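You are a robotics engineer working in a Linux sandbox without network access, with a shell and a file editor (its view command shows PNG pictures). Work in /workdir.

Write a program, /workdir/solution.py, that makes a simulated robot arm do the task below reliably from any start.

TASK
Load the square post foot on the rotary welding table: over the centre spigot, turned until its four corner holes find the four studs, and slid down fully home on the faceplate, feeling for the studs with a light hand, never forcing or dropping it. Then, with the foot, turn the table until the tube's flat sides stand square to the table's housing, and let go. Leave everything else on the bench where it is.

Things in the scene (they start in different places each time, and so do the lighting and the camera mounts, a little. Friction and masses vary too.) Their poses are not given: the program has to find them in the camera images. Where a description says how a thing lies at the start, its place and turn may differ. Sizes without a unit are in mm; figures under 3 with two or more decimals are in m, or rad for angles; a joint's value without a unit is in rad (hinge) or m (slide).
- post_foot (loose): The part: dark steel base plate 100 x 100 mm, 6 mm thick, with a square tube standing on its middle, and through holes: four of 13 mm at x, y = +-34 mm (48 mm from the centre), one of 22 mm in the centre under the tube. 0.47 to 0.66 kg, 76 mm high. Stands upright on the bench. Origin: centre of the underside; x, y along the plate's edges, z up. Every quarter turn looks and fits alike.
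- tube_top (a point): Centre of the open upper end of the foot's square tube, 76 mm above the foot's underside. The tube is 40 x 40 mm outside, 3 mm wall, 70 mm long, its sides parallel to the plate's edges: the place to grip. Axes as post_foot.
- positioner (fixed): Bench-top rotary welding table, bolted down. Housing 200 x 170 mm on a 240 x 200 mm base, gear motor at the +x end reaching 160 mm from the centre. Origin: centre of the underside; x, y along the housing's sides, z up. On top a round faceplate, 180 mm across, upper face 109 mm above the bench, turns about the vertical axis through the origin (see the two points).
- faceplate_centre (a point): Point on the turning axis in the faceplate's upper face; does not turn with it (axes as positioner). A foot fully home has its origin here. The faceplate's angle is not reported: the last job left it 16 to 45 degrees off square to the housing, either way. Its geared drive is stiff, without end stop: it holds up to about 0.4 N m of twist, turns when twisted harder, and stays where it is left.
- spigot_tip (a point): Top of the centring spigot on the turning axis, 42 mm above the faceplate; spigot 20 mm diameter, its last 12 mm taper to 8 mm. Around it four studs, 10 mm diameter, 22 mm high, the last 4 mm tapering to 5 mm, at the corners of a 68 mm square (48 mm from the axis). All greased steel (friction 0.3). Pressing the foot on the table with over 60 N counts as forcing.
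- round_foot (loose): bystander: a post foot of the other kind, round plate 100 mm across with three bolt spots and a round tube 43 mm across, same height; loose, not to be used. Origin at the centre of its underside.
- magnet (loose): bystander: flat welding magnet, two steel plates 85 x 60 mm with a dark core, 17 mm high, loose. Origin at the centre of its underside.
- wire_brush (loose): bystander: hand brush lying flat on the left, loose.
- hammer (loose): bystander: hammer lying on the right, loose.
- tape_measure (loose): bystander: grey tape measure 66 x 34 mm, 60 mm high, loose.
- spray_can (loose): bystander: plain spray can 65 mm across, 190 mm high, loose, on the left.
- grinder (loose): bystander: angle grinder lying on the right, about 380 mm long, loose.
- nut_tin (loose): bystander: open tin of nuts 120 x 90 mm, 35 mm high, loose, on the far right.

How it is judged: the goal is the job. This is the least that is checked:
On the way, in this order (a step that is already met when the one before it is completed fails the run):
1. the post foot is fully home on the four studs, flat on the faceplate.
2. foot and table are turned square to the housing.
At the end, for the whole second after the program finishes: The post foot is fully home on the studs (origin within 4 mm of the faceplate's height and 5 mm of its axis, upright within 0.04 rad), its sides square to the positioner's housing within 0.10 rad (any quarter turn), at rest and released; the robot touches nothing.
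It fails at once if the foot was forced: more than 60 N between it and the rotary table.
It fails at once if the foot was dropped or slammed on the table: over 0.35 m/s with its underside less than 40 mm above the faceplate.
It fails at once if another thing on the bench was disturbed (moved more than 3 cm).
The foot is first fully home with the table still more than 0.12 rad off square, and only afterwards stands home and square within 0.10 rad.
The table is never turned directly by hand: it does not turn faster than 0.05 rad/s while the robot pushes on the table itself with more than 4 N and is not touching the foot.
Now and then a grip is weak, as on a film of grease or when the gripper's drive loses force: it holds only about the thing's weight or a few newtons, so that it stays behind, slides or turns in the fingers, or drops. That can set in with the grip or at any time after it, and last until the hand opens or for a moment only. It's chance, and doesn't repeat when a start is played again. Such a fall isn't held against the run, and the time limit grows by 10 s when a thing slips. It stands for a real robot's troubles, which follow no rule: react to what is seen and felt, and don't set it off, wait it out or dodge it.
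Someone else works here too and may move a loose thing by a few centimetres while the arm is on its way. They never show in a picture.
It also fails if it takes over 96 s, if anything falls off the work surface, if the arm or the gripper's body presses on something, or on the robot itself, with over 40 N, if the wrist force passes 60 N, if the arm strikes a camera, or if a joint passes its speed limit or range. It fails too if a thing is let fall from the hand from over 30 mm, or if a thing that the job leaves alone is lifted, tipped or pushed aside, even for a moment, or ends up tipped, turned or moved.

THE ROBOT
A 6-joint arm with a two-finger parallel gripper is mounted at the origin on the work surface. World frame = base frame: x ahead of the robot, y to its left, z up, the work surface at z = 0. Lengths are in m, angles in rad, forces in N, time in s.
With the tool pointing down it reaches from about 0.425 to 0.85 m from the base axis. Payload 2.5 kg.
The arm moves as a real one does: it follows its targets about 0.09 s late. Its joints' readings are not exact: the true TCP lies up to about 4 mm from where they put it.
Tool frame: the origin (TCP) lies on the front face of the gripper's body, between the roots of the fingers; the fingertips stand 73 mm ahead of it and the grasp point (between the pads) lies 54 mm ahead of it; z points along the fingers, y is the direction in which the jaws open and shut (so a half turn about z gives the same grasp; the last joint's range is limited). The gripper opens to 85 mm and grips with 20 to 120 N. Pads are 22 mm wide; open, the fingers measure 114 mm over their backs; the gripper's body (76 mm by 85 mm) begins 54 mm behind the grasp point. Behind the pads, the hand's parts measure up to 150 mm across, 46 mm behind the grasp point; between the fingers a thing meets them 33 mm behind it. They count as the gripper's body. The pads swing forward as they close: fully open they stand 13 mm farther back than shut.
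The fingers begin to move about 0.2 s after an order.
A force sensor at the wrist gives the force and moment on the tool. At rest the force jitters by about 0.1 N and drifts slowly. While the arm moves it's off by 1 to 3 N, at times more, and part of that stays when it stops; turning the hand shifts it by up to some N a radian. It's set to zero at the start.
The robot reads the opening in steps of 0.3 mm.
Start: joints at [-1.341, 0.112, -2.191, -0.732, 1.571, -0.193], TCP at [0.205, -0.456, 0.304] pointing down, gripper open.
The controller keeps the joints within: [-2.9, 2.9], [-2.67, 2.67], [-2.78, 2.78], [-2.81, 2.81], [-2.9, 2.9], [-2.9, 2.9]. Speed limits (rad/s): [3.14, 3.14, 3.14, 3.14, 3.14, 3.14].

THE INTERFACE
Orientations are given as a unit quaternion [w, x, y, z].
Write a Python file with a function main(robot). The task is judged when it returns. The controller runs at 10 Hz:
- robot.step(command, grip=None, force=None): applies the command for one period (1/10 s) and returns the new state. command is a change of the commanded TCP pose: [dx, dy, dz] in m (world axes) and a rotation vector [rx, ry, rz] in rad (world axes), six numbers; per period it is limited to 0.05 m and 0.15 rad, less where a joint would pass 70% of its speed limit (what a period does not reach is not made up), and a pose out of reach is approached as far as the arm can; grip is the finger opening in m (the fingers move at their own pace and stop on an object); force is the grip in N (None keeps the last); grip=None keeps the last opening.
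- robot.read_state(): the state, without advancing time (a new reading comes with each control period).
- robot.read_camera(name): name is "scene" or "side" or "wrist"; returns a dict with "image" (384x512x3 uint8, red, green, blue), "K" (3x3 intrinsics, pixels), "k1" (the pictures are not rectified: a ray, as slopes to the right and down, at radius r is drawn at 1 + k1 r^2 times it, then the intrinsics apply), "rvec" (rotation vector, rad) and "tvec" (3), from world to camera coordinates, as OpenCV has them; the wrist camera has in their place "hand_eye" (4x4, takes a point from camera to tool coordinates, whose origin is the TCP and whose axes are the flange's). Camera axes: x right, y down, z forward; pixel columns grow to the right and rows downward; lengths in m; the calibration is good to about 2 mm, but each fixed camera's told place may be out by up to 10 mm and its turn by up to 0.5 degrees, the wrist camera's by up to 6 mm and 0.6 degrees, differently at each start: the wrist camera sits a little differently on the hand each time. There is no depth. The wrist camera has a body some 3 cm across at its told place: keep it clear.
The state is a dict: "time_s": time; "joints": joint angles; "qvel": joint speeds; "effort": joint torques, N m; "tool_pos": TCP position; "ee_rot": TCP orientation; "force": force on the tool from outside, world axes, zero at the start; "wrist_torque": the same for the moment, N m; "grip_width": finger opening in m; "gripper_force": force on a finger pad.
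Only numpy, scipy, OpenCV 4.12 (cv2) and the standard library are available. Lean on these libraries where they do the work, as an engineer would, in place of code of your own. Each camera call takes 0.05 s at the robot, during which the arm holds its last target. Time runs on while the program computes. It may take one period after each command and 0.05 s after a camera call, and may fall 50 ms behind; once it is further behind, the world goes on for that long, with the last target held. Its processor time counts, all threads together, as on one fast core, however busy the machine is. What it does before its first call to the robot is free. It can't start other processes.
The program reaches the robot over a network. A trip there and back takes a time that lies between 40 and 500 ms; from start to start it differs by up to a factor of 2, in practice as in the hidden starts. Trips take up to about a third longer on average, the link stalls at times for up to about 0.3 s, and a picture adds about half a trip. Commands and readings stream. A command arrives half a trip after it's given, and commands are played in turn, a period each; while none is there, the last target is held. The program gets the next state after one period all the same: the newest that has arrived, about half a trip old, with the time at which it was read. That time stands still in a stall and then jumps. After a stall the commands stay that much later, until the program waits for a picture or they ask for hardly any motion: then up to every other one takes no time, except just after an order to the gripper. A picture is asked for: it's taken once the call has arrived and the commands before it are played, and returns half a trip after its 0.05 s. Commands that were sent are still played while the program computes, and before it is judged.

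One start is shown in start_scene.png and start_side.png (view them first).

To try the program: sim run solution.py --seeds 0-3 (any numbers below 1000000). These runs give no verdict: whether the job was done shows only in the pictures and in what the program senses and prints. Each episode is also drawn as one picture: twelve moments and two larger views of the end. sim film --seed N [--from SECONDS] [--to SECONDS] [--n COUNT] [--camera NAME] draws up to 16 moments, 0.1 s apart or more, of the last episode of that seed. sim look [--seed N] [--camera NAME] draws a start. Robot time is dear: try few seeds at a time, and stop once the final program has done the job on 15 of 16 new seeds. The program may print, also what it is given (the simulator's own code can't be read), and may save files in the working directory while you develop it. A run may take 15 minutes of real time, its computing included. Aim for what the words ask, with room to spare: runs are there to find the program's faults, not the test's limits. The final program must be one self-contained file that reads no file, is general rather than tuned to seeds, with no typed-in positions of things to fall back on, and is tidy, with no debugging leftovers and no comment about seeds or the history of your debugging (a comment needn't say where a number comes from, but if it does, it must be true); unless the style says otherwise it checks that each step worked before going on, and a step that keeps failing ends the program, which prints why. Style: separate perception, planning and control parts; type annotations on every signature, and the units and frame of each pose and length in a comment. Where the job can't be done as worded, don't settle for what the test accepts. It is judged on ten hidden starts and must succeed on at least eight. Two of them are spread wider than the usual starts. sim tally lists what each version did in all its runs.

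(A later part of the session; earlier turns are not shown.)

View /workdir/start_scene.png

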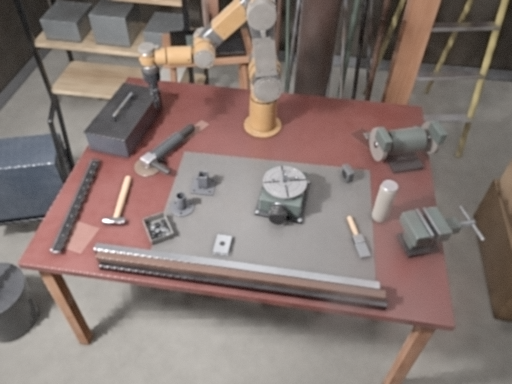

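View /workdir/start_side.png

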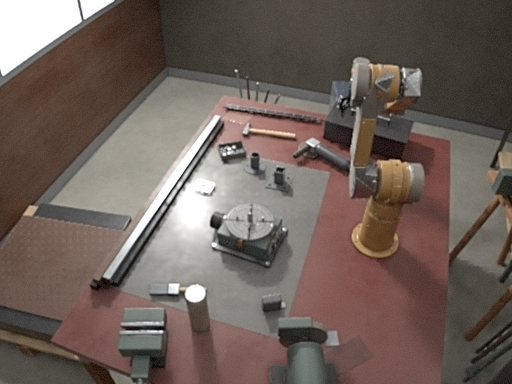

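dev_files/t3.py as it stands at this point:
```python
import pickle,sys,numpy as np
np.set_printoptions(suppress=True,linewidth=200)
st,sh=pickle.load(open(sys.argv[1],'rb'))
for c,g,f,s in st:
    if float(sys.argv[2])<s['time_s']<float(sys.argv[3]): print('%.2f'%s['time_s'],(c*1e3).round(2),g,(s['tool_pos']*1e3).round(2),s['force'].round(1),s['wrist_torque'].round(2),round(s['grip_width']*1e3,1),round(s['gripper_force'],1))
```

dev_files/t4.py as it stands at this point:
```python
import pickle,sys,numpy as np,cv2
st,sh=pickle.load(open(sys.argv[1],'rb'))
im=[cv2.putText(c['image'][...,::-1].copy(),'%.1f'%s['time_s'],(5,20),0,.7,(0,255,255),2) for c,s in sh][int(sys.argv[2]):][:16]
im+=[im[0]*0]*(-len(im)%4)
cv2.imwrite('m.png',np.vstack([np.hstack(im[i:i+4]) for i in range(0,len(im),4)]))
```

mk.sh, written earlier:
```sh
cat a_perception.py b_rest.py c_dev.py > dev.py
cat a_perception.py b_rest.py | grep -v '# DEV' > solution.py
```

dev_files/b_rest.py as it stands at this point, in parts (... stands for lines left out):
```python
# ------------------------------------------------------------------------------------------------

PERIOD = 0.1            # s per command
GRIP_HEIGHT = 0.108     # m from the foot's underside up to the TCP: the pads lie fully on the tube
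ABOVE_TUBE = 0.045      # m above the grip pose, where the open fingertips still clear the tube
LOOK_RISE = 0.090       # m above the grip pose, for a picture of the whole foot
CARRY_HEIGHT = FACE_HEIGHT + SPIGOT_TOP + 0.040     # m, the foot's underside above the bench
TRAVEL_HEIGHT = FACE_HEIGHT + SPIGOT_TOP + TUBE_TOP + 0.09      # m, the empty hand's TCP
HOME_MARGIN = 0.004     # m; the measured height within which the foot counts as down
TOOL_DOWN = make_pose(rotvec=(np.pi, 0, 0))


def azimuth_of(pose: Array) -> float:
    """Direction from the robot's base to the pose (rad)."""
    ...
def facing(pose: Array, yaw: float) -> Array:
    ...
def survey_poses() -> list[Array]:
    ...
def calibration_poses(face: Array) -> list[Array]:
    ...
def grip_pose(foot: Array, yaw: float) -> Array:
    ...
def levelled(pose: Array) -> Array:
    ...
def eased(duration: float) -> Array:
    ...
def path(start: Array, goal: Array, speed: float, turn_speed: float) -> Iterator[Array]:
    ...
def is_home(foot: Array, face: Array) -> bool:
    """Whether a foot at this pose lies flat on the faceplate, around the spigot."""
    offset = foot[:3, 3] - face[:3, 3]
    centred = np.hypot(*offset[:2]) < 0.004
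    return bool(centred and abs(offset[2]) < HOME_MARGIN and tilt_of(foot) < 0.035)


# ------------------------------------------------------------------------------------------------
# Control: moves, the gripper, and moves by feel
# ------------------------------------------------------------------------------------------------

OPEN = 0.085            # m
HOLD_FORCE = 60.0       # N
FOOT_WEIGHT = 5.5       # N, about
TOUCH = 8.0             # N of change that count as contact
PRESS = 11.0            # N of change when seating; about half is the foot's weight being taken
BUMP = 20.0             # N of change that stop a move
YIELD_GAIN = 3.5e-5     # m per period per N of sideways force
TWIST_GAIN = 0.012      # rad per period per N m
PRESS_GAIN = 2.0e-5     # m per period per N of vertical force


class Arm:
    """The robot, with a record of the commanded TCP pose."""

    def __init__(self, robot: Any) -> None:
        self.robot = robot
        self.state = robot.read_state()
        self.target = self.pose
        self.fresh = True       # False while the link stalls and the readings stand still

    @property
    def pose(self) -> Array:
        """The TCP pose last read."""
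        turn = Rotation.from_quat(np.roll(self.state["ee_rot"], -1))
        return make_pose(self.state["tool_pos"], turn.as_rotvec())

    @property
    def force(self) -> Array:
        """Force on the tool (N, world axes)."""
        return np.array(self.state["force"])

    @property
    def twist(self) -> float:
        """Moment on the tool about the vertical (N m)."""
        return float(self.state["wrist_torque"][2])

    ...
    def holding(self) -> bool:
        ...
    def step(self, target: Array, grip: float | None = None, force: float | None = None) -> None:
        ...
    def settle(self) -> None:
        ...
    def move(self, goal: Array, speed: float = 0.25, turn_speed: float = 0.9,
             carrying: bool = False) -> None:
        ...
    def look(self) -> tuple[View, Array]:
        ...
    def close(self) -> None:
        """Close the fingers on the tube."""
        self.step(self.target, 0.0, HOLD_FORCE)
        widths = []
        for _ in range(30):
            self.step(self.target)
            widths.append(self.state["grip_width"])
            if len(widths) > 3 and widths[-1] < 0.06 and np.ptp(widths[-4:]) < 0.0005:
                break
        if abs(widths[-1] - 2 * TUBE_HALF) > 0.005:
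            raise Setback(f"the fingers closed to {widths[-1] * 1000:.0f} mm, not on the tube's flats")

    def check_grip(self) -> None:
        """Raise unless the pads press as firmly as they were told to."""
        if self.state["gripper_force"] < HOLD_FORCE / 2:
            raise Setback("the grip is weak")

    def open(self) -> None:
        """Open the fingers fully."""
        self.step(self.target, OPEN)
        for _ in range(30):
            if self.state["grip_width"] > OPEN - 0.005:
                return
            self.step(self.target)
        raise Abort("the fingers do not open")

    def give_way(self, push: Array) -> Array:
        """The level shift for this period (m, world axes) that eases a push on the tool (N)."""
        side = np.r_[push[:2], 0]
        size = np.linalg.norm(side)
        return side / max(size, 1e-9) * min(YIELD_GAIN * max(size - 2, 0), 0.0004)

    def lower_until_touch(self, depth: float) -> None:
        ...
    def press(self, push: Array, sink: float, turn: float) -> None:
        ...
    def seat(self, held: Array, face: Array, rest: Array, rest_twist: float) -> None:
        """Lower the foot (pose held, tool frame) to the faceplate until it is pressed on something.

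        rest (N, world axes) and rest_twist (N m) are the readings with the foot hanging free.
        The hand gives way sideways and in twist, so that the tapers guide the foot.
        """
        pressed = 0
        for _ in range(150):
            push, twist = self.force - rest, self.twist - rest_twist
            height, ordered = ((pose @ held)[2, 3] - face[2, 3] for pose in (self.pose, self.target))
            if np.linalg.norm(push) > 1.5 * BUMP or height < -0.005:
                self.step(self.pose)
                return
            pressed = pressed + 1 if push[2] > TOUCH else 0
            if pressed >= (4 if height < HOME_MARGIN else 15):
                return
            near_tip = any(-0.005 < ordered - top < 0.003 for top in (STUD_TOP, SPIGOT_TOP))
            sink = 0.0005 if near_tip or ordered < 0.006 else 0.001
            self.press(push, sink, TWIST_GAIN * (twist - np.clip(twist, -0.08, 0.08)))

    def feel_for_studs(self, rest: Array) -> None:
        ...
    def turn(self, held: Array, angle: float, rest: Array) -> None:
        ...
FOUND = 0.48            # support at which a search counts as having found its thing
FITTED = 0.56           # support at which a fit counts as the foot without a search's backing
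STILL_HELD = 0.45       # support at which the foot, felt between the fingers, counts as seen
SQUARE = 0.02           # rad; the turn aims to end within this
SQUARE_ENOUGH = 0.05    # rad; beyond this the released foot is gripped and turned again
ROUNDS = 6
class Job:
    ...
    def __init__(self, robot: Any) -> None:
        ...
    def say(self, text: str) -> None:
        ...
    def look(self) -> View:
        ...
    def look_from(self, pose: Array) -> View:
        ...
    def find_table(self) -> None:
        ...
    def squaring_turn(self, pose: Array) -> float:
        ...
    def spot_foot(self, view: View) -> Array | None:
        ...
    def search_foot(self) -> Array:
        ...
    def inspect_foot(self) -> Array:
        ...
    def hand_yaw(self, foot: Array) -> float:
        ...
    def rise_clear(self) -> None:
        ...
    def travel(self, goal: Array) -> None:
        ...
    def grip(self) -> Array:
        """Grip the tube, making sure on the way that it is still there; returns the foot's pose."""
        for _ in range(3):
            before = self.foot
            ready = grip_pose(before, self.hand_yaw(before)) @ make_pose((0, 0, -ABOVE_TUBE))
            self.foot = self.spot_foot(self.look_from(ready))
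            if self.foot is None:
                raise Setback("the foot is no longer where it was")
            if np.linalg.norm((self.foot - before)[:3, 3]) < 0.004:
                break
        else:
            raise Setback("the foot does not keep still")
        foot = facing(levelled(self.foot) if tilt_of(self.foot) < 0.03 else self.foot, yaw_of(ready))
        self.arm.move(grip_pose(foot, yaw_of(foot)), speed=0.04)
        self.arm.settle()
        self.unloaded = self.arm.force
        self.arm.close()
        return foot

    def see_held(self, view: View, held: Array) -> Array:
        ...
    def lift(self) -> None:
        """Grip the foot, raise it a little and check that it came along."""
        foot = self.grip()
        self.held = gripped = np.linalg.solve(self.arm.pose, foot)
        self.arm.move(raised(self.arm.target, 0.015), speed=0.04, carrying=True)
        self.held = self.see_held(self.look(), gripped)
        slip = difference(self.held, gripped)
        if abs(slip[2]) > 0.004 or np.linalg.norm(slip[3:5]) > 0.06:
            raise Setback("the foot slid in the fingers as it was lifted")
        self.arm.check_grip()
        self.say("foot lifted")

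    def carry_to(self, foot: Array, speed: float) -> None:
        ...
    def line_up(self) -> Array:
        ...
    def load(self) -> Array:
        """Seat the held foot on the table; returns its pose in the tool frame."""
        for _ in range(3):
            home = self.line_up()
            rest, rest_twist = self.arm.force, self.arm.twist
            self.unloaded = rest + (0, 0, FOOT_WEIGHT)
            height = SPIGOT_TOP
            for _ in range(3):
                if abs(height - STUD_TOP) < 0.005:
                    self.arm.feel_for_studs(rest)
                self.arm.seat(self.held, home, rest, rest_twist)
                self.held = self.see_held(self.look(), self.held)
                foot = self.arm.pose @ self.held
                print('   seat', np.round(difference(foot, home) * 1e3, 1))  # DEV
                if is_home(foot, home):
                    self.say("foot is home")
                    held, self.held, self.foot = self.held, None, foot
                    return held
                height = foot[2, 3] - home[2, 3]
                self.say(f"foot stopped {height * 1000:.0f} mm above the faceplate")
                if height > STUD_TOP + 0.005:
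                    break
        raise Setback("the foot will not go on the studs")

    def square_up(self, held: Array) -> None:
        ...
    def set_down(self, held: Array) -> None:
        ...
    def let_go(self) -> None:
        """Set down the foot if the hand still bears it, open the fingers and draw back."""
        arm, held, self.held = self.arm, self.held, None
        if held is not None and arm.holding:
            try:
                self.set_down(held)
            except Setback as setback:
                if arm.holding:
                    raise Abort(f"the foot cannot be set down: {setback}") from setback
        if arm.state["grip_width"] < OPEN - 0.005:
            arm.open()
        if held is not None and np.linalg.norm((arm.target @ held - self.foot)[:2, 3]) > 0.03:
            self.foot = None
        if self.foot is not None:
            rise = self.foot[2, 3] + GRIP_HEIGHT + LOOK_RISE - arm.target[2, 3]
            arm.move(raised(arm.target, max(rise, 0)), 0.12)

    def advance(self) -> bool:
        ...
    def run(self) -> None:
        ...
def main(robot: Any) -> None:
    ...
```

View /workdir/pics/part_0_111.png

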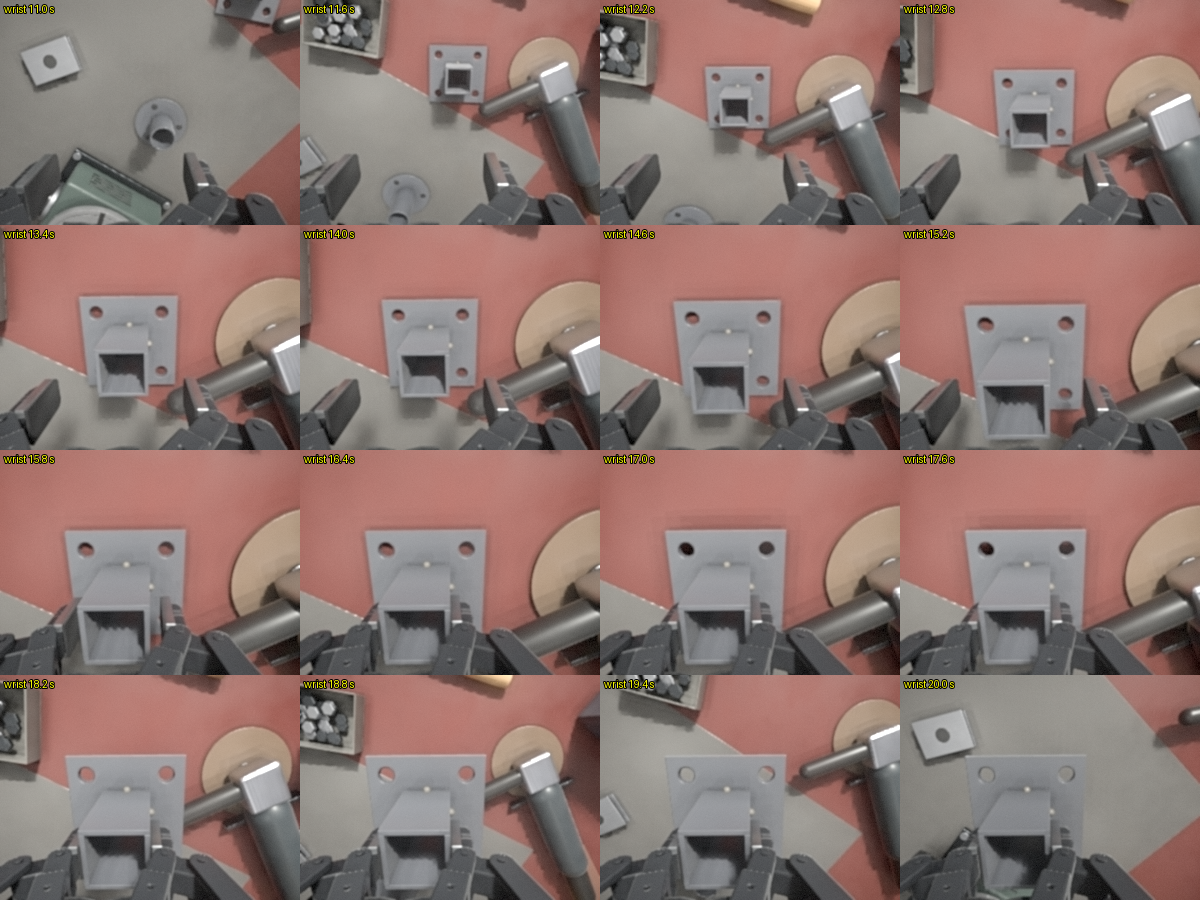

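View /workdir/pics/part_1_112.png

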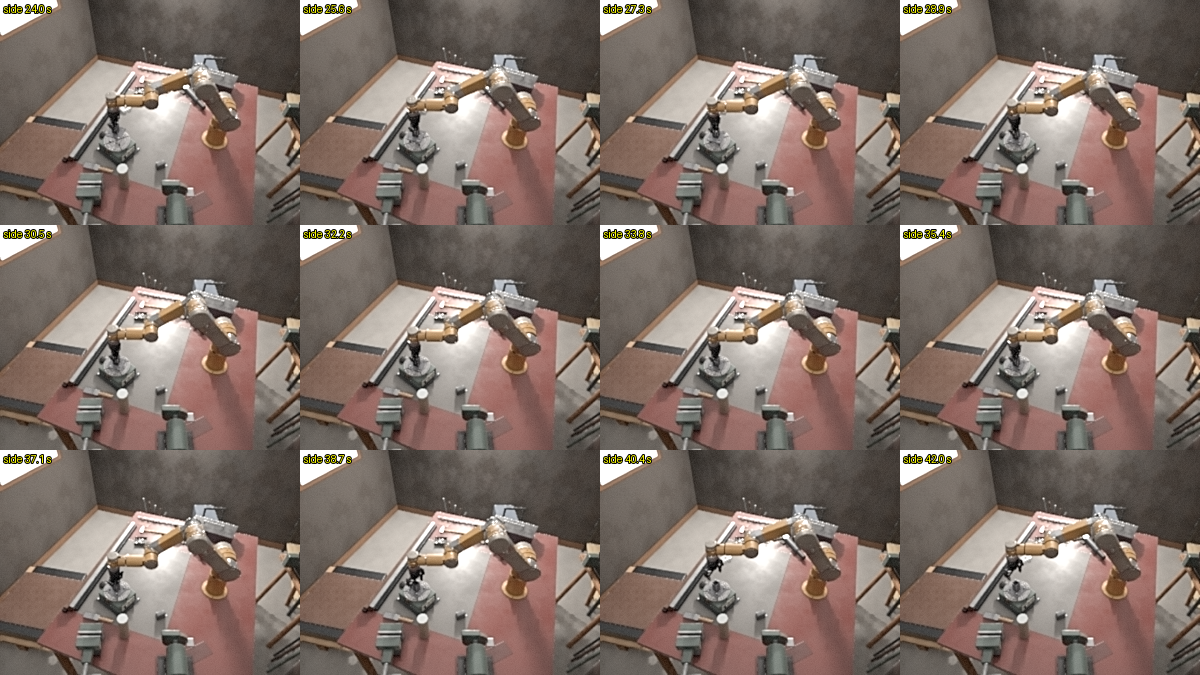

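```bash
cd /workdir; mv dev_files/* .; sh mk.sh; sim run dev.py --seeds 111 > o.txt; f=$(grep -o 'data/run_.*pkl' o.txt); grep 'peaks\|inspect\|pkl' o.txt; python3 t3.py $f 13.8 19.5 | cut -c1-130; python3 t4.py $f 0
```

View /workdir/m.png

```text
  peaks (forces smoothed over 0.04 s; joint_speed as a share of its limit): {'wrist_N': 37.42, 'joint_speed': 0.45}
       inspect [ 498.8 -390.9    1.6] [  77.1 -511.8 -107.3] 0.001
       inspect [422.2 120.6 111. ] [0.8 0.2 1.8] 0.001
    data/run_71968797.pkl
13.91 [ 0.    0.01 -0.78  0.03  0.01 -0.01] None [ 498.75 -391.27  155.26] [ 0.2 -0.   0.4] [ 0.01 -0.   -0.  ] 85.3 0.0
14.00 [ 0.01  0.02 -2.29  0.1   0.02 -0.04] None [ 498.67 -391.21  155.09] [0.3 0.1 0. ] [0.03 0.01 0.  ] 85.3 0.0
14.11 [ 0.01  0.04 -3.64  0.16  0.04 -0.06] None [ 498.67 -391.24  154.48] [0.  0.1 0.7] [ 0.   -0.01  0.  ] 85.3 0.0
14.21 [ 0.01  0.05 -4.75  0.21  0.05 -0.08] None [ 498.49 -390.99  151.41] [0.2 0.  0.4] [ 0.01  0.   -0.01] 85.3 0.0
14.31 [ 0.02  0.06 -5.53  0.25  0.05 -0.09] None [ 498.46 -390.98  147.48] [-0.1 -0.4  0.4] [0.01 0.01 0.  ] 85.3 0.0
14.40 [ 0.02  0.06 -5.93  0.26  0.06 -0.1 ] None [ 498.17 -390.73  142.79] [-0.2  0.1 -0.1] [0.02 0.03 0.  ] 85.3 0.0
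14.52 [ 0.02  0.06 -5.93  0.26  0.06 -0.1 ] None [ 498.3  -390.79  137.26] [ 0.1 -0.3  0.2] [0.02 0.01 0.  ] 85.3 0.0
14.61 [ 0.02  0.06 -5.53  0.25  0.05 -0.09] None [ 498.18 -390.7   131.59] [ 0.1 -0.3  0.4] [ 0.02  0.01 -0.  ] 85.3 0.0
14.71 [ 0.01  0.05 -4.75  0.21  0.05 -0.08] None [ 498.19 -390.73  125.65] [-0.   0.1  0.1] [0.02 0.02 0.01] 85.3 0.0
14.79 [ 0.01  0.04 -3.64  0.16  0.04 -0.06] None [ 498.27 -390.68  121.02] [ 0.1 -0.2  0.4] [0.01 0.01 0.  ] 85.3 0.0
14.91 [ 0.01  0.02 -2.29  0.1   0.02 -0.04] None [ 498.28 -390.67  115.37] [ 0.3 -0.1  0.2] [-0.    0.   -0.01] 85.3 0.0
15.00 [ 0.    0.01 -0.78  0.03  0.01 -0.01] None [ 498.37 -390.57  111.95] [0.3 0.  0.2] [ 0.03  0.   -0.  ] 85.3 0.0
15.07 [0. 0. 0. 0. 0. 0.] None [ 498.45 -390.43  110.13] [ 0.4 -0.3  0.2] [0.01 0.   0.  ] 85.3 0.0
15.07 [0. 0. 0. 0. 0. 0.] None [ 498.45 -390.43  110.13] [ 0.4 -0.3  0.2] [0.01 0.   0.  ] 85.3 0.0
15.30 [0. 0. 0. 0. 0. 0.] None [ 498.68 -390.46  108.57] [ 0.  -0.1  0.4] [ 0.02  0.02 -0.  ] 85.3 0.0
15.40 [0. 0. 0. 0. 0. 0.] 0.0 [ 498.68 -390.44  108.54] [ 0.1 -0.1  0.2] [0.   0.   0.02] 85.3 0.0
15.51 [0. 0. 0. 0. 0. 0.] None [ 498.71 -390.47  108.6 ] [ 0.2 -0.1  0.4] [0.02 0.01 0.01] 85.3 0.0
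15.61 [0. 0. 0. 0. 0. 0.] None [ 498.69 -390.45  108.56] [ 0.  -0.2  0.2] [0.01 0.01 0.01] 85.3 0.0
15.71 [0. 0. 0. 0. 0. 0.] None [ 498.7  -390.46  108.58] [ 0.2 -0.   0.1] [ 0.02  0.01 -0.  ] 82.0 0.0
15.81 [0. 0. 0. 0. 0. 0.] None [ 498.69 -390.45  108.56] [ 0.2 -0.   0.3] [ 0.02  0.01 -0.  ] 68.6 0.0
15.89 [0. 0. 0. 0. 0. 0.] None [ 498.7  -390.45  108.57] [ 0.2 -0.2  0.4] [ 0.02  0.   -0.01] 56.7 0.0
16.01 [0. 0. 0. 0. 0. 0.] None [ 498.89 -390.43  108.8 ] [-4.9  8.8 12.7] [ 1.78  1.37 -0.01] 39.4 61.4
16.10 [0. 0. 0. 0. 0. 0.] None [ 498.81 -390.43  108.76] [-1.5  1.5  3.9] [0.35 0.26 0.04] 39.4 62.3
16.21 [0. 0. 0. 0. 0. 0.] None [ 498.82 -390.43  108.76] [-1.9  1.5  3.2] [0.35 0.3  0.02] 39.4 62.3
16.30 [0. 0. 0. 0. 0. 0.] None [ 498.82 -390.43  108.76] [-1.5  1.7  2.9] [0.36 0.29 0.03] 39.4 62.3
16.41 [0.  0.  2.2 0.  0.  0. ] None [ 498.82 -390.43  108.76] [-1.6  1.5  3.1] [0.38 0.31 0.04] 39.4 62.3
16.50 [0.  0.  5.3 0.  0.  0. ] None [ 498.82 -390.43  108.75] [-2.8  2.6  5. ] [0.58 0.53 0.03] 39.4 62.4
16.61 [0.  0.  5.3 0.  0.  0. ] None [ 498.82 -390.43  108.77] [ 1.4 -1.4 -1.2] [-0.22 -0.26  0.05] 39.4 62.1
16.70 [0.  0.  2.2 0.  0.  0. ] None [ 497.72 -389.47  109.4 ] [-0.6  0.1 -7.4] [0.   0.09 0.  ] 39.4 61.3
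16.81 [0. 0. 0. 0. 0. 0.] None [ 497.84 -389.41  115.76] [ 0.1  0.4 -6.6] [ 0.04  0.   -0.01] 39.4 61.3
16.91 [0. 0. 0. 0. 0. 0.] None [ 498.99 -390.61  122.59] [ 0.4 -0.7 -5.3] [-0.06 -0.07  0.  ] 39.4 61.3
17.01 [0. 0. 0. 0. 0. 0.] None [ 498.74 -390.42  123.51] [ 0.4 -0.4 -6.4] [-0.08 -0.11  0.02] 39.4 61.3
17.57 [0.   0.   2.96 0.   0.   0.  ] None [ 498.44 -390.11  123.02] [ 0.  -0.1 -6.7] [ 0.01 -0.04 -0.  ] 39.4 61.3
17.67 [0.   0.   8.69 0.   0.   0.  ] None [ 498.38 -390.06  123.15] [ 0.4 -0.2 -7.6] [-0.07 -0.17  0.  ] 39.4 61.3
17.77 [ 0.    0.   13.82  0.    0.    0.  ] None [ 498.15 -389.97  125.8 ] [  1.6  -2.1 -11.6] [-0.58 -0.61  0.12] 39.4 61.5
17.86 [ 0.    0.   18.01  0.    0.    0.  ] None [ 497.86 -390.24  133.86] [ -0.1  -2.2 -11.1] [-0.55 -0.3   0.14] 39.4 61.5
17.95 [ 0.    0.   20.98  0.    0.    0.  ] None [ 498.32 -390.13  146.82] [  1.4  -1.2 -10. ] [-0.26 -0.49  0.05] 39.4 61.6
18.07 [ 0.    0.   22.51  0.    0.    0.  ] None [ 498.85 -389.72  168.11] [ 5.4  0.6 -8. ] [ 0.04 -0.97 -0.11] 39.4 63.1
18.17 [ 0.    0.   22.51  0.    0.    0.  ] None [ 498.03 -389.82  188.79] [-0.3 -0.5 -7. ] [ 0.   -0.01  0.  ] 39.4 63.1
18.27 [ 0.    0.   20.98  0.    0.    0.  ] None [ 498.44 -389.53  211.69] [ 0.4  0.6 -6.8] [ 0.08 -0.03  0.01] 39.4 63.1
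18.36 [ 0.    0.   18.01  0.    0.    0.  ] None [ 498.13 -389.95  232.52] [-1.1 -0.2 -6.3] [-0.02  0.07  0.  ] 39.4 63.1
18.45 [ 0.    0.   13.82  0.    0.    0.  ] None [ 498.35 -389.59  252.05] [ 0.   0.4 -5.5] [ 0.06  0.   -0.  ] 39.4 63.1
18.56 [0.   0.   8.69 0.   0.   0.  ] None [ 498.23 -389.71  272.06] [ 0.3  0.7 -5.3] [ 0.04  0.05 -0.01] 39.4 63.1
18.64 [0.   0.   2.96 0.   0.   0.  ] None [ 498.21 -389.68  284.17] [-0.5  0.7 -6.2] [ 0.05  0.04 -0.  ] 39.4 63.1
18.77 [ 0.78  2.16 -0.   -0.01 -0.    2.35] None [ 498.34 -389.64  295.69] [-0.1  0.3 -5.4] [0.07 0.01 0.  ] 39.4 63.0
18.87 [ 2.28  6.45 -0.   -0.04 -0.    7.01] None [ 498.25 -389.83  297.89] [-0.2 -0.4 -5.6] [-0.06  0.03 -0.01] 39.4 63.1
18.97 [ 3.59 10.66 -0.   -0.06 -0.01 11.56] None [ 499.07 -387.86  296.92] [ 0.5 -0.9 -6.6] [-0.11 -0.01  0.01] 39.4 63.1
19.07 [ 4.6  14.72 -0.   -0.08 -0.01 15.95] None [ 501.21 -381.73  296.65] [-0.1 -1.3 -6. ] [-0.1   0.03  0.01] 39.4 63.1
19.17 [ 5.22 18.57 -0.   -0.1  -0.01 20.11] None [ 504.92 -370.88  296.57] [ 0.3 -0.9 -6.3] [-0.07 -0.    0.  ] 39.4 63.1
19.27 [ 5.38 22.13 -0.   -0.12 -0.01 23.97] None [ 510.23 -354.79  297.21] [ 0.3 -1.5 -6. ] [-0.08  0.01  0.  ] 39.4 63.1
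19.34 [ 5.04 25.32 -0.   -0.14 -0.01 27.48] None [ 513.77 -342.54  297.34] [-0.1 -1.  -5.7] [-0.04 -0.01 -0.01] 39.4 63.1
19.38 [ 4.22 28.05 -0.   -0.15 -0.01 30.59] None [ 515.99 -334.12  297.37] [-0.3 -1.5 -6.1] [-0.09  0.01  0.  ] 39.4 63.1
```

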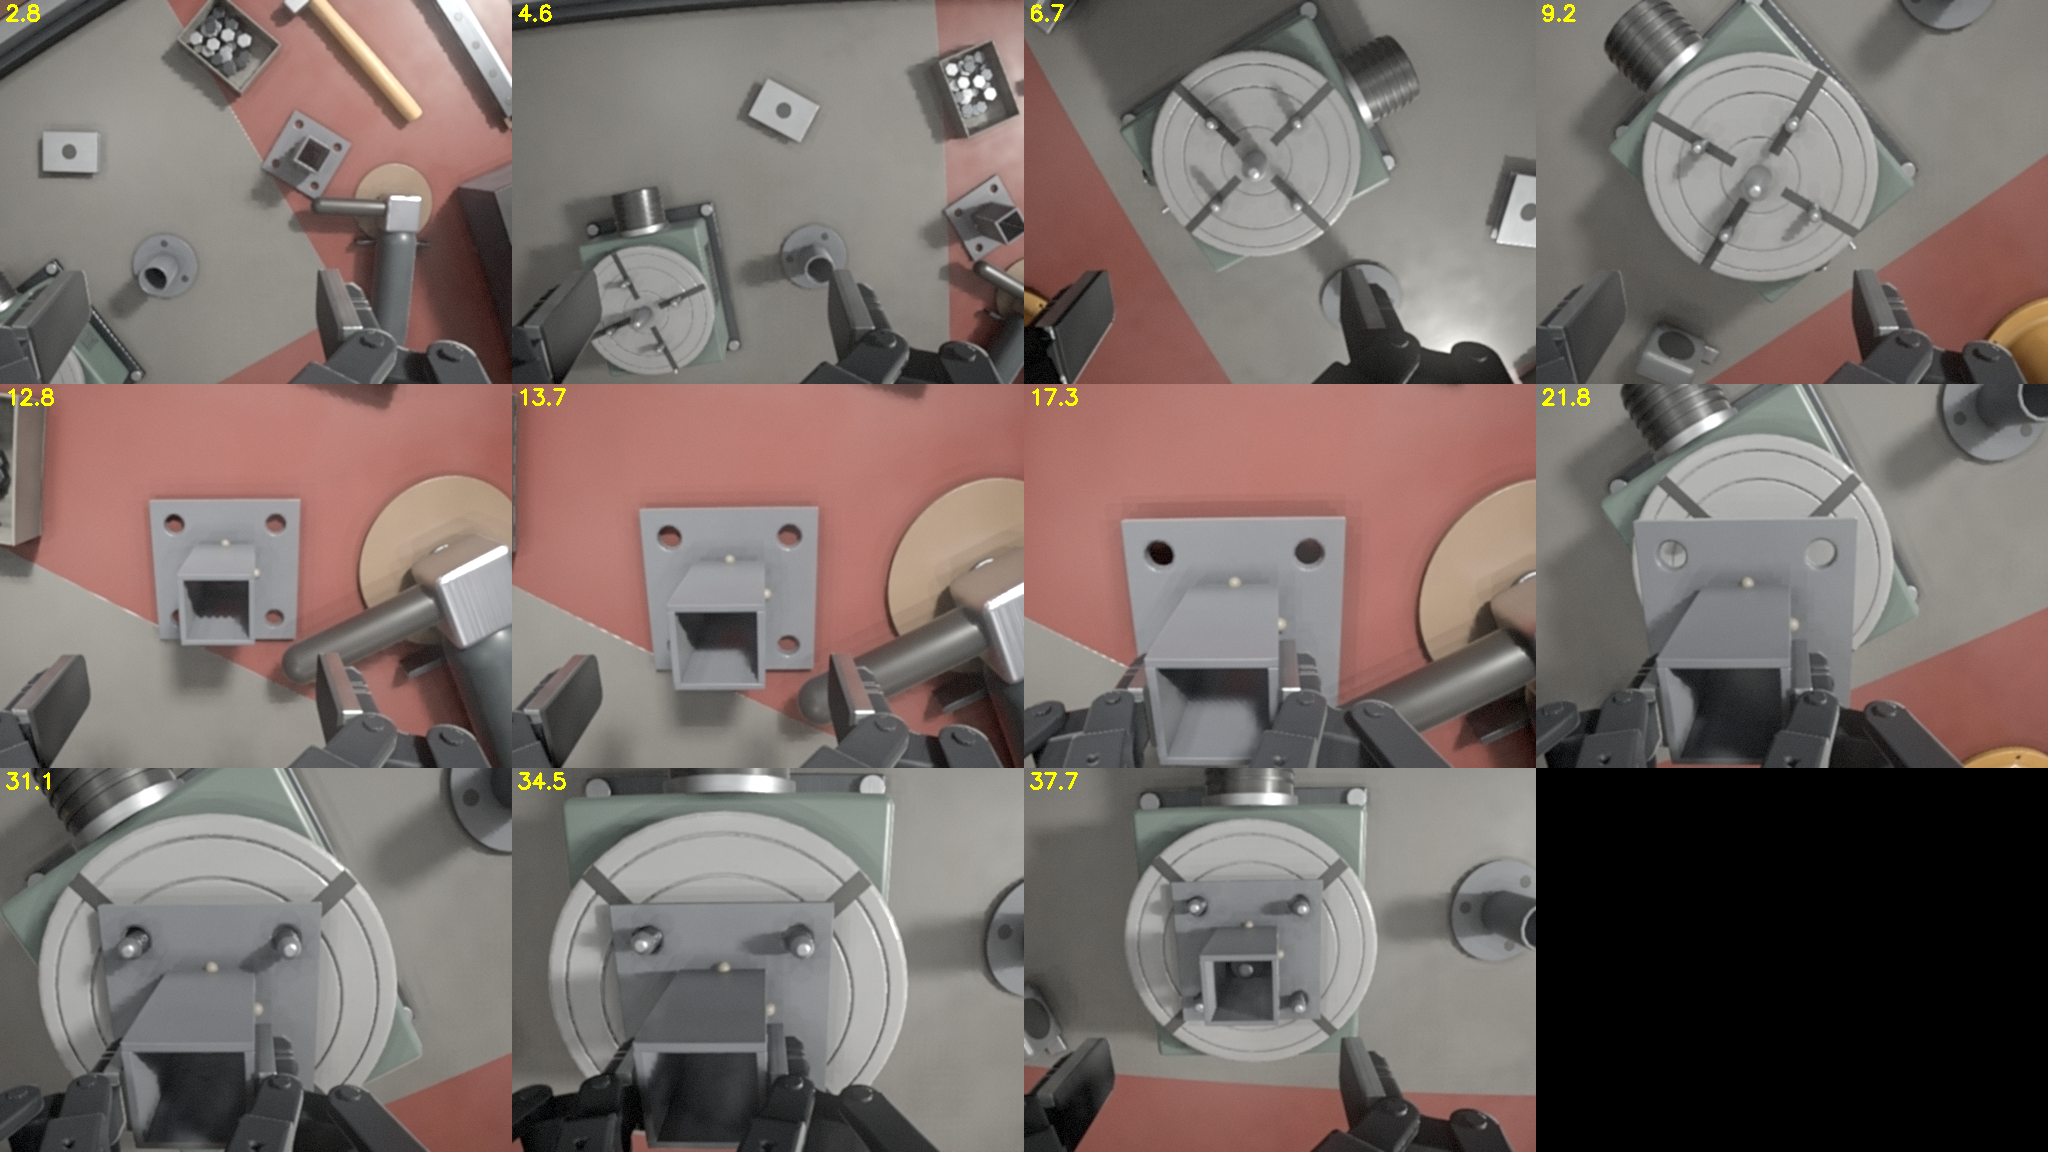

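```bash
cd /workdir; python3 - <<'E'
def between(a,b,new):
    global s
    i=s.index(a);j=s.index(b,i);s=s[:i]+new+s[j:]
def rep(a,b):
    global s
    assert a in s,a
    s=s.replace(a,b,1)
s=open('b_rest.py').read()
rep("HOLD_FORCE =","NARROW = 0.064          # m; an opening at which the fingers stay within the plate's outline\nHOLD_FORCE =")
rep("YIELD_GAIN =","GRAZE = 2.0             # N of change that stop a creeping move\nSENSOR_TO_TCP = 0.14    # m along the tool from the point the wrist moment refers to\nYIELD_GAIN =")
rep("TRAVEL_HEIGHT =","OVERHANG_HEIGHT = 0.065     # m; up to here a tool lying on the bench may reach over the plate\nTRAVEL_HEIGHT =")
rep('''    def twist(self) -> float:
        """Moment on the tool about the vertical (N m)."""
        return float(self.state["wrist_torque"][2])''','''    def moment(self) -> Array:
        """Moment on the tool (N m, world axes)."""
        return np.array(self.state["wrist_torque"])''')
rep("self.twist - rest_twist","self.moment[2] - rest_twist")
rep("self.arm.force, self.arm.twist","self.arm.force, self.arm.moment[2]")
rep("widths[-1] < 0.06 and","widths[-1] < NARROW - 0.005 and")
between("    def open(self)","    def give_way(",'''    def open(self, width: float) -> None:
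        """Open the fingers to at least width (m)."""
        for _ in range(30):
            if self.state["grip_width"] > width - 0.003:
                return
            self.step(self.target, width)
        raise Abort("the fingers do not open")

    def creep(self, shift: Array) -> Array | None:
        """Move the hanging foot slowly by shift (m, world axes), backing off at the first touch.

        Returns None, or after a touch the level unit vector (world axes) that leads away from it.
        """
        rest, rest_moment = self.force, self.moment
        count = int(np.ceil(np.linalg.norm(shift) / 0.0012))
        for done in range(count):
            push = self.force - rest
            if not self.holding:
                raise Setback("the foot slipped out of the fingers")
            if push[2] < -GRAZE or np.hypot(*push[:2]) > 1.5 * GRAZE:
                break
            self.step(make_pose(shift / count) @ self.target)
        else:
            return None
        push, moment = np.zeros(3), np.zeros(3)
        for share in np.diff(np.r_[0, eased(0.4)]):
            push, moment = push + self.force - rest, moment + self.moment - rest_moment
            self.step(make_pose(-shift / count * min(done, 8) * share) @ self.target)
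        self.settle()
        # The moment about the plate's centre tells on which side the plate was held down.
        moment -= np.cross((0, 0, -SENSOR_TO_TCP - GRIP_HEIGHT), push)
        away = np.cross(moment, (0, 0, 1)) * -1 / PLATE_HALF + push * (1, 1, 0)
        print('   touch', push.round(1), moment.round(2), away.round(1))  # DEV
        return away / max(np.linalg.norm(away), 1e-9)

''')
s=s.replace("np.cross(moment, (0, 0, 1)) * -1 / PLATE_HALF","np.cross((0, 0, 1), moment) / PLATE_HALF")
rep("        self.arm.move(grip_pose(foot, yaw_of(foot)), speed=0.04)","        self.arm.step(self.arm.target, NARROW)\n        self.arm.move(grip_pose(foot, yaw_of(foot)), speed=0.04)")
rep("raised(self.arm.target, 0.015), speed=0.04","raised(self.arm.target, 0.010), speed=0.02")
rep('''        self.say("foot lifted")
''','''        self.lift_clear()
        self.say("foot lifted")

    def lift_clear(self) -> None:
        """Raise the foot by feel past its neighbours, stepping aside from any that overhang it."""
        for _ in range(4):
            rise = OVERHANG_HEIGHT - (self.arm.target @ self.held)[2, 3]
            away = self.arm.creep(np.array([0, 0, rise])) if rise > 0 else None
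            if away is None:
                return
            self.say("the plate touched something on the way up; stepping aside")
            self.arm.creep(0.02 * away)
            self.arm.settle()
            self.foot[:2, 3] = (self.arm.target @ self.held)[:2, 3]
        raise Setback("the foot is hemmed in")
''')
rep('''        if arm.state["grip_width"] < OPEN - 0.005:
            arm.open()
''','''        arm.open(NARROW)
''')
rep('''max(rise, 0)), 0.12)
''','''max(rise, 0)), 0.12)
        arm.open(OPEN)
''')
open('b_rest.py','w').write(s)
E
python3 -c "
import numpy as np
r=np.array([-.06,0,0]);F=np.array([0,0,-4.]);print(np.cross((0,0,1),np.cross(r,F)))"
```

```text
[0.24 0.   0.  ]
```

```bash
cd /workdir; sh mk.sh; sim run dev.py --seeds 111 > o.txt; f=$(grep -o 'data/run_.*pkl' o.txt); grep -v '^       \(foot\|face\|track\)' o.txt; python3 t3.py $f 15 26 | cut -c1-130; sim tally | tail -2
```

```text
seed 111: ran (56.53 s, 2.75 s of it while the program computed)
  peaks (forces smoothed over 0.04 s; joint_speed as a share of its limit): {'wrist_N': 34.84, 'joint_speed': 0.43}
  printed:
       calib [ 1.  -0.3 -2.5  0.5  2.1  6.9] [-0.1 -3.5 -3.2] 0.22
       housing 0.122 0.77 [0.136 0.126 0.117] [0.58, 0.61, 0.61]
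      9.7 s  table at [0.422 0.121], +0.52 rad from square
       inspect [ 498.9 -391.     1.6] [  77.2 -511.8 -107.3] 0.002
     17.8 s  setback: the foot slid in the fingers as it was lifted
       inspect [ 499.6 -391.5    1.9] [  77.9 -512.3 -107.1] 0.001
       touch [  1.4  -4.6 -11.6] [-0.13 -0.89  0.25] [19.1 -7.2  0. ]
     29.0 s  the plate touched something on the way up; stepping aside
     35.5 s  foot lifted
       seat [ 0.7  0.7  0.5 -1.8 -4.8  3.3]
     49.3 s  foot is home
     52.2 s  turned by +0.515 rad, +0.006 left
       on table 0.53 0.66
       inspect [422.2 120.6 110.9] [1.1 0.1 1.9] 0.001
     54.8 s  done: foot home, +0.010 rad from square
    data/run_71968797.pkl
seed 111 drawn, picture: /workdir/pics/film_40_111.png
1 run
15.07 [ 0.06 -0.01 -5.42  0.27 -0.05 -0.22] None [ 498.74 -390.8   132.54] [ 0.6 -0.4  0.4] [0.01 0.   0.01] 64.0 0.0
15.07 [ 0.05 -0.01 -4.66  0.24 -0.05 -0.19] None [ 498.74 -390.8   132.54] [ 0.6 -0.4  0.4] [0.01 0.   0.01] 64.0 0.0
15.29 [ 0.04 -0.01 -3.57  0.18 -0.04 -0.15] None [ 498.62 -390.57  120.05] [-0.1 -0.3 -0.4] [ 0.02 -0.01  0.01] 64.0 0.0
15.38 [ 0.02 -0.   -2.25  0.11 -0.02 -0.09] None [ 499.11 -390.9   119.26] [0.2 0.1 0.9] [ 0.01 -0.01 -0.01] 64.0 0.0
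15.49 [ 0.01 -0.   -0.77  0.04 -0.01 -0.03] None [ 499.17 -391.14  115.2 ] [-0.2 -0.   0.1] [ 0.01  0.03 -0.01] 64.0 0.0
15.59 [0. 0. 0. 0. 0. 0.] None [ 498.85 -390.67  111.12] [-0.4 -0.2  0.2] [ 0.01  0.01 -0.  ] 64.0 0.0
15.69 [0. 0. 0. 0. 0. 0.] None [ 498.99 -390.75  109.49] [-0.2 -0.2  0.1] [0.01 0.02 0.01] 64.0 0.0
15.79 [0. 0. 0. 0. 0. 0.] None [ 499.05 -390.91  109.21] [ 0.1 -0.2  0.3] [ 0.01 -0.    0.  ] 64.0 0.0
15.87 [0. 0. 0. 0. 0. 0.] 0.0 [ 499.18 -390.92  109.37] [ 0.1 -0.1  0.6] [0.01 0.   0.  ] 64.0 0.0
15.99 [0. 0. 0. 0. 0. 0.] None [ 499.13 -390.93  109.32] [-0.  -0.1  0.4] [0.02 0.   0.01] 64.0 0.0
16.09 [0. 0. 0. 0. 0. 0.] None [ 499.12 -390.94  109.31] [-0.1 -0.1  0.3] [ 0.01 -0.01  0.01] 64.0 0.0
16.19 [0. 0. 0. 0. 0. 0.] None [ 499.16 -390.94  109.36] [ 0.1 -0.1  0.3] [ 0.01 -0.01  0.01] 62.6 0.0
16.28 [0. 0. 0. 0. 0. 0.] None [ 499.11 -390.93  109.3 ] [-0.1 -0.2  0.2] [ 0.02  0.01 -0.01] 49.5 0.0
16.39 [0. 0. 0. 0. 0. 0.] None [ 499.24 -390.91  109.52] [-0.9  0.3  3.2] [ 0.13  0.2  -0.02] 39.4 62.0
16.48 [0. 0. 0. 0. 0. 0.] None [ 499.24 -390.92  109.52] [-2.   1.6  2.4] [ 0.37  0.36 -0.  ] 39.4 62.1
16.59 [0. 0. 0. 0. 0. 0.] None [ 499.24 -390.92  109.52] [-1.7  1.9  3. ] [0.4  0.37 0.01] 39.4 62.3
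16.68 [0. 0. 0. 0. 0. 0.] None [ 499.24 -390.92  109.52] [-1.8  1.8  3.2] [ 0.39  0.37 -0.  ] 39.4 62.3
16.80 [0.   0.   0.95 0.   0.   0.  ] None [ 499.24 -390.92  109.52] [-1.8  1.9  3.2] [0.39 0.38 0.  ] 39.4 62.3
16.88 [0.  0.  2.5 0.  0.  0. ] None [ 499.24 -390.92  109.52] [-1.9  1.8  3.2] [ 0.38  0.38 -0.01] 39.4 62.3
16.98 [0.   0.   3.09 0.   0.   0.  ] None [ 499.23 -390.92  109.52] [-1.7  1.8  3.2] [0.38 0.39 0.01] 39.4 62.3
17.09 [0.  0.  2.5 0.  0.  0. ] None [ 498.91 -390.7   109.55] [ 0.6 -0.8 -4.6] [-0.2  -0.24 -0.01] 39.4 61.3
17.19 [0.   0.   0.95 0.   0.   0.  ] None [ 498.28 -389.91  110.92] [-0.2  0.3 -6.9] [0.06 0.04 0.  ] 39.4 61.3
17.28 [0. 0. 0. 0. 0. 0.] None [ 498.74 -390.52  115.02] [-0.3 -0.4 -6.4] [-0.02 -0.01  0.  ] 39.4 61.2
17.39 [0. 0. 0. 0. 0. 0.] None [ 499.24 -390.93  118.58] [ 0.1 -0.3 -5.9] [ 0.   -0.04  0.01] 39.4 61.2
17.50 [0. 0. 0. 0. 0. 0.] None [ 499.05 -390.81  119.08] [ 0.  -0.1 -6.4] [ 0.01  0.   -0.  ] 39.4 61.2
18.05 [0. 0. 0. 0. 0. 0.] None [ 498.91 -390.66  118.84] [-0.  -0.  -6.4] [0.01 0.03 0.01] 39.0 66.4
18.15 [0. 0. 0. 0. 0. 0.] None [ 498.98 -390.74  119.  ] [-0.1 -0.3 -6.1] [-0.01 -0.03 -0.01] 39.0 66.4
18.26 [ 0.   0.  -0.8  0.   0.   0. ] None [ 498.96 -390.67  118.98] [-0.   0.  -6.3] [ 0.03  0.01 -0.01] 39.0 66.4
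18.34 [ 0.   0.  -0.8  0.   0.   0. ] None [ 498.99 -390.77  119.11] [-0. -0. -6.] [-0.  0. -0.] 39.0 66.4
18.44 [ 0.   0.  -0.8  0.   0.   0. ] None [ 498.97 -390.68  119.  ] [-0.1  0.  -6.2] [0.03 0.   0.01] 39.0 66.4
18.55 [ 0.   0.  -0.8  0.   0.   0. ] None [ 498.92 -390.7   118.25] [ 0.1 -0.1 -6. ] [-0.02  0.01 -0.  ] 39.0 66.4
18.62 [ 0.   0.  -0.8  0.   0.   0. ] None [ 498.82 -390.53  117.19] [ 0.1  0.1 -6. ] [ 0.02 -0.    0.01] 39.0 66.4
18.75 [ 0.   0.  -0.8  0.   0.   0. ] None [ 498.73 -390.46  115.75] [ 0.1 -0.  -6.2] [ 0.01  0.01 -0.  ] 39.0 66.4
18.85 [ 0.   0.  -0.8  0.   0.   0. ] None [ 498.89 -390.64  115.05] [ 0. -0. -6.] [ 0.01 -0.02 -0.02] 39.0 66.4
18.94 [ 0.   0.  -0.8  0.   0.   0. ] None [ 498.98 -390.72  114.4 ] [ 0.3  0.1 -6. ] [0.02 0.   0.01] 39.0 66.4
19.05 [ 0.   0.  -0.8  0.   0.   0. ] None [ 499.03 -390.79  113.67] [ 0.1 -0.  -6.1] [0.01 0.01 0.01] 39.0 66.4
19.16 [ 0.   0.  -0.8  0.   0.   0. ] None [ 499.18 -390.89  113.14] [-0.7  0.6 -4.2] [ 0.1   0.17 -0.02] 39.0 67.0
19.26 [0.2  0.62 1.18 1.11 0.69 0.61] None [ 499.49 -391.21  113.02] [-1.5  2.   0.3] [ 0.29  0.4  -0.05] 39.0 67.4
19.32 [0. 0. 0. 0. 0. 0.] 0.064 [ 499.64 -391.37  113.01] [-4.1  4.7  5.6] [ 0.82  0.97 -0.05] 39.0 67.8
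19.38 [0. 0. 0. 0. 0. 0.] 0.064 [ 499.66 -391.38  113.01] [-4.2  3.7  4.8] [ 0.68  0.87 -0.06] 39.0 68.0
19.55 [0. 0. 0. 0. 0. 0.] 0.064 [ 499.69 -391.38  113.02] [-1.1 -0.7  0.9] [-0.12  0.16 -0.03] 39.0 67.5
19.64 [0. 0. 0. 0. 0. 0.] 0.064 [ 499.64 -390.77  112.44] [-0.1  0.5 -0. ] [0.04 0.01 0.  ] 47.6 0.0
19.73 [0. 0. 0. 0. 0. 0.] 0.064 [ 499.85 -390.87  112.93] [-0.1 -0.   0.5] [-0.    0.01 -0.01] 61.0 0.0
19.85 [0.  0.  3.3 0.  0.  0. ] None [ 499.8  -390.76  112.93] [-0.1  0.   0.3] [ 0.01 -0.   -0.01] 64.0 0.0
19.95 [0.   0.   9.41 0.   0.   0.  ] None [ 499.61 -390.57  112.77] [ 0.1 -0.1  0.4] [0.01 0.01 0.  ] 64.0 0.0
20.03 [ 0.    0.   14.08  0.    0.    0.  ] None [ 499.42 -390.39  112.61] [ 0.4 -0.3  0. ] [ 0.02  0.01 -0.01] 64.0 0.0
20.15 [ 0.    0.   16.61  0.    0.    0.  ] None [ 498.98 -389.91  115.34] [ 0.2 -0.4 -0.8] [ 0.01 -0.02  0.  ] 64.0 0.0
20.24 [ 0.    0.   16.61  0.    0.    0.  ] None [ 498.96 -389.93  123.51] [-0.4 -0.3 -0.3] [ 0.   -0.01 -0.  ] 64.0 0.0
20.35 [ 0.    0.   14.08  0.    0.    0.  ] None [ 499.3  -390.28  139.17] [-0.6 -0.6  0.1] [ 0.   -0.01  0.  ] 64.0 0.0
20.45 [0.   0.   9.41 0.   0.   0.  ] None [ 499.43 -390.38  155.96] [ 0.1 -0.2 -0.3] [ 0.02  0.01 -0.  ] 64.0 0.0
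20.55 [0.  0.  3.3 0.  0.  0. ] None [ 499.12 -390.05  172.39] [-0.  -0.3  0.3] [ 0.03  0.02 -0.01] 64.0 0.0
20.64 [0. 0. 0. 0. 0. 0.] 0.085 [ 498.99 -389.92  185.5 ] [-0.4  0.3  1.2] [ 0.02  0.01 -0.  ] 64.0 0.0
20.74 [0. 0. 0. 0. 0. 0.] 0.085 [ 499.26 -390.08  195.99] [ 0.2 -0.2  1.1] [0.   0.02 0.01] 64.0 0.0
20.86 [0. 0. 0. 0. 0. 0.] 0.085 [ 499.2  -390.09  199.66] [-0.1 -0.   0.6] [0.   0.01 0.02] 64.0 0.0
20.93 [0. 0. 0. 0. 0. 0.] 0.085 [ 498.94 -389.8   198.97] [ 0.2 -0.3 -0.1] [0.01 0.01 0.  ] 64.0 0.0
21.05 [0. 0. 0. 0. 0. 0.] 0.085 [ 499.14 -389.98  199.36] [ 0.2 -0.   0.3] [-0.01 -0.01 -0.  ] 74.5 0.0
21.12 [0. 0. 0. 0. 0. 0.] 0.085 [ 499.14 -390.07  199.35] [-0.1 -0.1  0.2] [ 0.   -0.01  0.01] 84.0 0.0
21.25 [-0.1  -0.31  0.   -0.55 -0.35 -0.31] None [ 499.25 -390.15  199.51] [ 0.  -0.1  0.1] [ 0.02  0.   -0.01] 85.0 0.0
21.35 [-0.1  -0.31  0.   -0.55 -0.35 -0.31] None [ 499.3  -390.17  199.58] [0.1 0.1 0.1] [0.01 0.   0.  ] 85.0 0.0
21.45 [0. 0. 0. 0. 0. 0.] None [ 499.29 -390.2   199.4 ] [-0.  -0.1  0.1] [-0.01 -0.   -0.01] 85.0 0.0
21.55 [0. 0. 0. 0. 0. 0.] None [ 499.25 -390.13  199.02] [-0.2  0.   0.1] [ 0.01  0.01 -0.01] 85.0 0.0
21.65 [0. 0. 0. 0. 0. 0.] None [ 499.21 -390.09  198.73] [-0.  0.  0.] [ 0.02 -0.   -0.01] 85.0 0.0
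21.75 [0. 0. 0. 0. 0. 0.] None [ 499.32 -390.22  198.91] [-0.  -0.1  0.1] [ 0. -0. -0.] 85.0 0.0
21.86 [0. 0. 0. 0. 0. 0.] None [ 499.29 -390.34  198.98] [ 0.2  0.  -0. ] [0.   0.01 0.  ] 85.0 0.0
21.90 [0. 0. 0. 0. 0. 0.] None [ 499.22 -390.47  199.02] [ 0.2 -0.1  0. ] [ 0.01 -0.   -0.01] 85.0 0.0
22.05 [0. 0. 0. 0. 0. 0.] None [ 499.12 -390.68  199.09] [ 0.1  0.  -0. ] [ 0.02  0.01 -0.01] 85.0 0.0
22.48 [  0.33  -0.32 -22.14  -1.3    0.02  -0.24] None [ 499.08 -390.82  199.18] [ 0.1 -0.1  0.1] [0.02 0.01 0.01] 85.0 0.0
22.57 [  0.33  -0.32 -22.14  -1.3    0.02  -0.24] None [ 499.47 -391.16  199.29] [-0.9  0.8  0.7] [0.08 0.09 0.02] 85.0 0.0
22.68 [0. 0. 0. 0. 0. 0.] None [ 501.46 -393.63  184.92] [ 0.3 -0.2  2.7] [-0.04  0.    0.  ] 85.0 0.0
22.77 [0. 0. 0. 0. 0. 0.] None [ 500.06 -391.98  160.55] [ 1.  -0.1 -1.3] [-0.   -0.07 -0.  ] 85.0 0.0
22.87 [0. 0. 0. 0. 0. 0.] None [ 498.59 -390.81  151.49] [-0.1  0.5 -1.6] [0.05 0.04 0.  ] 85.0 0.0
22.98 [0. 0. 0. 0. 0. 0.] None [ 499.91 -392.37  155.4 ] [ 0.1 -0.4  0.1] [0.   0.02 0.01] 85.0 0.0
23.07 [0. 0. 0. 0. 0. 0.] None [ 500.22 -392.2   155.87] [0.4 0.2 0.5] [ 0.01 -0.01  0.01] 85.0 0.0
23.50 [0. 0. 0. 0. 0. 0.] 0.064 [ 499.77 -392.03  155.55] [0.1 0.1 0.3] [0.02 0.01 0.  ] 85.0 0.0
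23.62 [-0.01  0.02 -0.79  0.05  0.01 -0.01] None [ 499.79 -391.85  155.45] [0.1 0.1 0.3] [0.01 0.01 0.  ] 85.0 0.0
23.72 [-0.04  0.05 -2.31  0.15  0.03 -0.02] None [ 499.78 -391.69  155.3 ] [0. 0. 0.] [ 0.01 -0.   -0.01] 85.0 0.0
23.82 [-0.06  0.08 -3.68  0.23  0.04 -0.03] None [ 499.87 -391.7   155.16] [-0.1  0.1  0.6] [0.   0.01 0.  ] 72.8 0.0
23.90 [-0.08  0.1  -4.8   0.3   0.06 -0.04] None [ 499.86 -391.66  153.15] [-0.1 -0.2  0.8] [ 0.02 -0.    0.  ] 64.3 0.0
24.02 [-0.09  0.12 -5.59  0.35  0.07 -0.05] None [ 499.67 -391.45  148.07] [0.2 0.1 0.8] [0.03 0.   0.  ] 64.0 0.0
24.12 [-0.1   0.12 -6.    0.38  0.07 -0.05] None [ 499.42 -391.23  142.83] [ 0.  -0.1 -0. ] [0.01 0.01 0.01] 64.0 0.0
24.22 [-0.1   0.12 -6.    0.38  0.07 -0.05] None [ 499.34 -391.12  137.35] [0.1 0.4 0.7] [-0.  0. -0.] 64.0 0.0
24.32 [-0.09  0.12 -5.59  0.35  0.07 -0.05] None [ 498.91 -390.68  130.97] [0.  0.5 0.4] [ 0.01 -0.   -0.01] 64.0 0.0
24.42 [-0.08  0.1  -4.8   0.3   0.06 -0.04] None [ 498.82 -390.47  125.3 ] [-0.5  0.2  0.2] [0.01 0.01 0.  ] 64.0 0.0
24.52 [-0.06  0.08 -3.68  0.23  0.04 -0.03] None [ 498.82 -390.37  119.73] [0.3 0.1 0.5] [-0.01  0.01  0.01] 64.0 0.0
24.62 [-0.04  0.05 -2.31  0.15  0.03 -0.02] None [ 498.9  -390.41  115.14] [ 0.3 -0.2  0. ] [0. 0. 0.] 64.0 0.0
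24.72 [-0.01  0.02 -0.79  0.05  0.01 -0.01] None [ 498.93 -390.38  111.57] [ 0.  -0.   0.1] [ 0.02 -0.   -0.01] 64.0 0.0
24.82 [0. 0. 0. 0. 0. 0.] None [ 498.95 -390.37  109.35] [-0.  -0.3  0.2] [ 0.    0.01 -0.  ] 64.0 0.0
24.91 [0. 0. 0. 0. 0. 0.] None [ 499.   -390.41  108.64] [ 0.2 -0.1  0.1] [ 0.02 -0.02 -0.01] 64.0 0.0
25.02 [0. 0. 0. 0. 0. 0.] 0.0 [ 499.12 -390.52  108.79] [0.  0.1 0.3] [ 0.01 -0.   -0.01] 64.0 0.0
25.12 [0. 0. 0. 0. 0. 0.] None [ 499.1  -390.5   108.73] [0.  0.1 0.2] [ 0.02  0.01 -0.  ] 64.0 0.0
25.21 [0. 0. 0. 0. 0. 0.] None [ 499.13 -390.53  108.79] [ 0.  -0.1  0.2] [0.01 0.   0.  ] 64.0 0.0
25.32 [0. 0. 0. 0. 0. 0.] None [ 499.12 -390.51  108.76] [-0. -0.  0.] [ 0.01 -0.    0.  ] 53.5 0.0
25.42 [0. 0. 0. 0. 0. 0.] None [ 499.23 -390.53  109.  ] [ 1.5 -1.2 -1.1] [-0.12 -0.23 -0.03] 39.4 60.9
25.52 [0. 0. 0. 0. 0. 0.] None [ 499.21 -390.5   108.94] [-1.8  1.6  3.2] [0.34 0.32 0.02] 39.4 62.3
25.62 [0. 0. 0. 0. 0. 0.] None [ 499.2  -390.5   108.93] [-1.6  1.9  3.3] [0.37 0.33 0.02] 39.4 62.2
25.71 [0. 0. 0. 0. 0. 0.] None [ 499.2  -390.5   108.93] [-1.5  2.   3.1] [0.37 0.33 0.03] 39.4 62.3
25.82 [0.   0.   0.95 0.   0.   0.  ] None [ 499.2  -390.5   108.94] [-1.5  1.9  3.1] [0.36 0.34 0.02] 39.4 62.3
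25.93 [0.  0.  2.5 0.  0.  0. ] None [ 499.2  -390.5   108.93] [-1.7  1.9  3. ] [0.38 0.32 0.04] 39.4 62.3
version 12, dev.py: 1 runs, on seeds 111; peak wrist force 35 N, highest fall 0 mm, largest shift of a thing to be left alone 0 mm
The program as it stands hasn't run.
```

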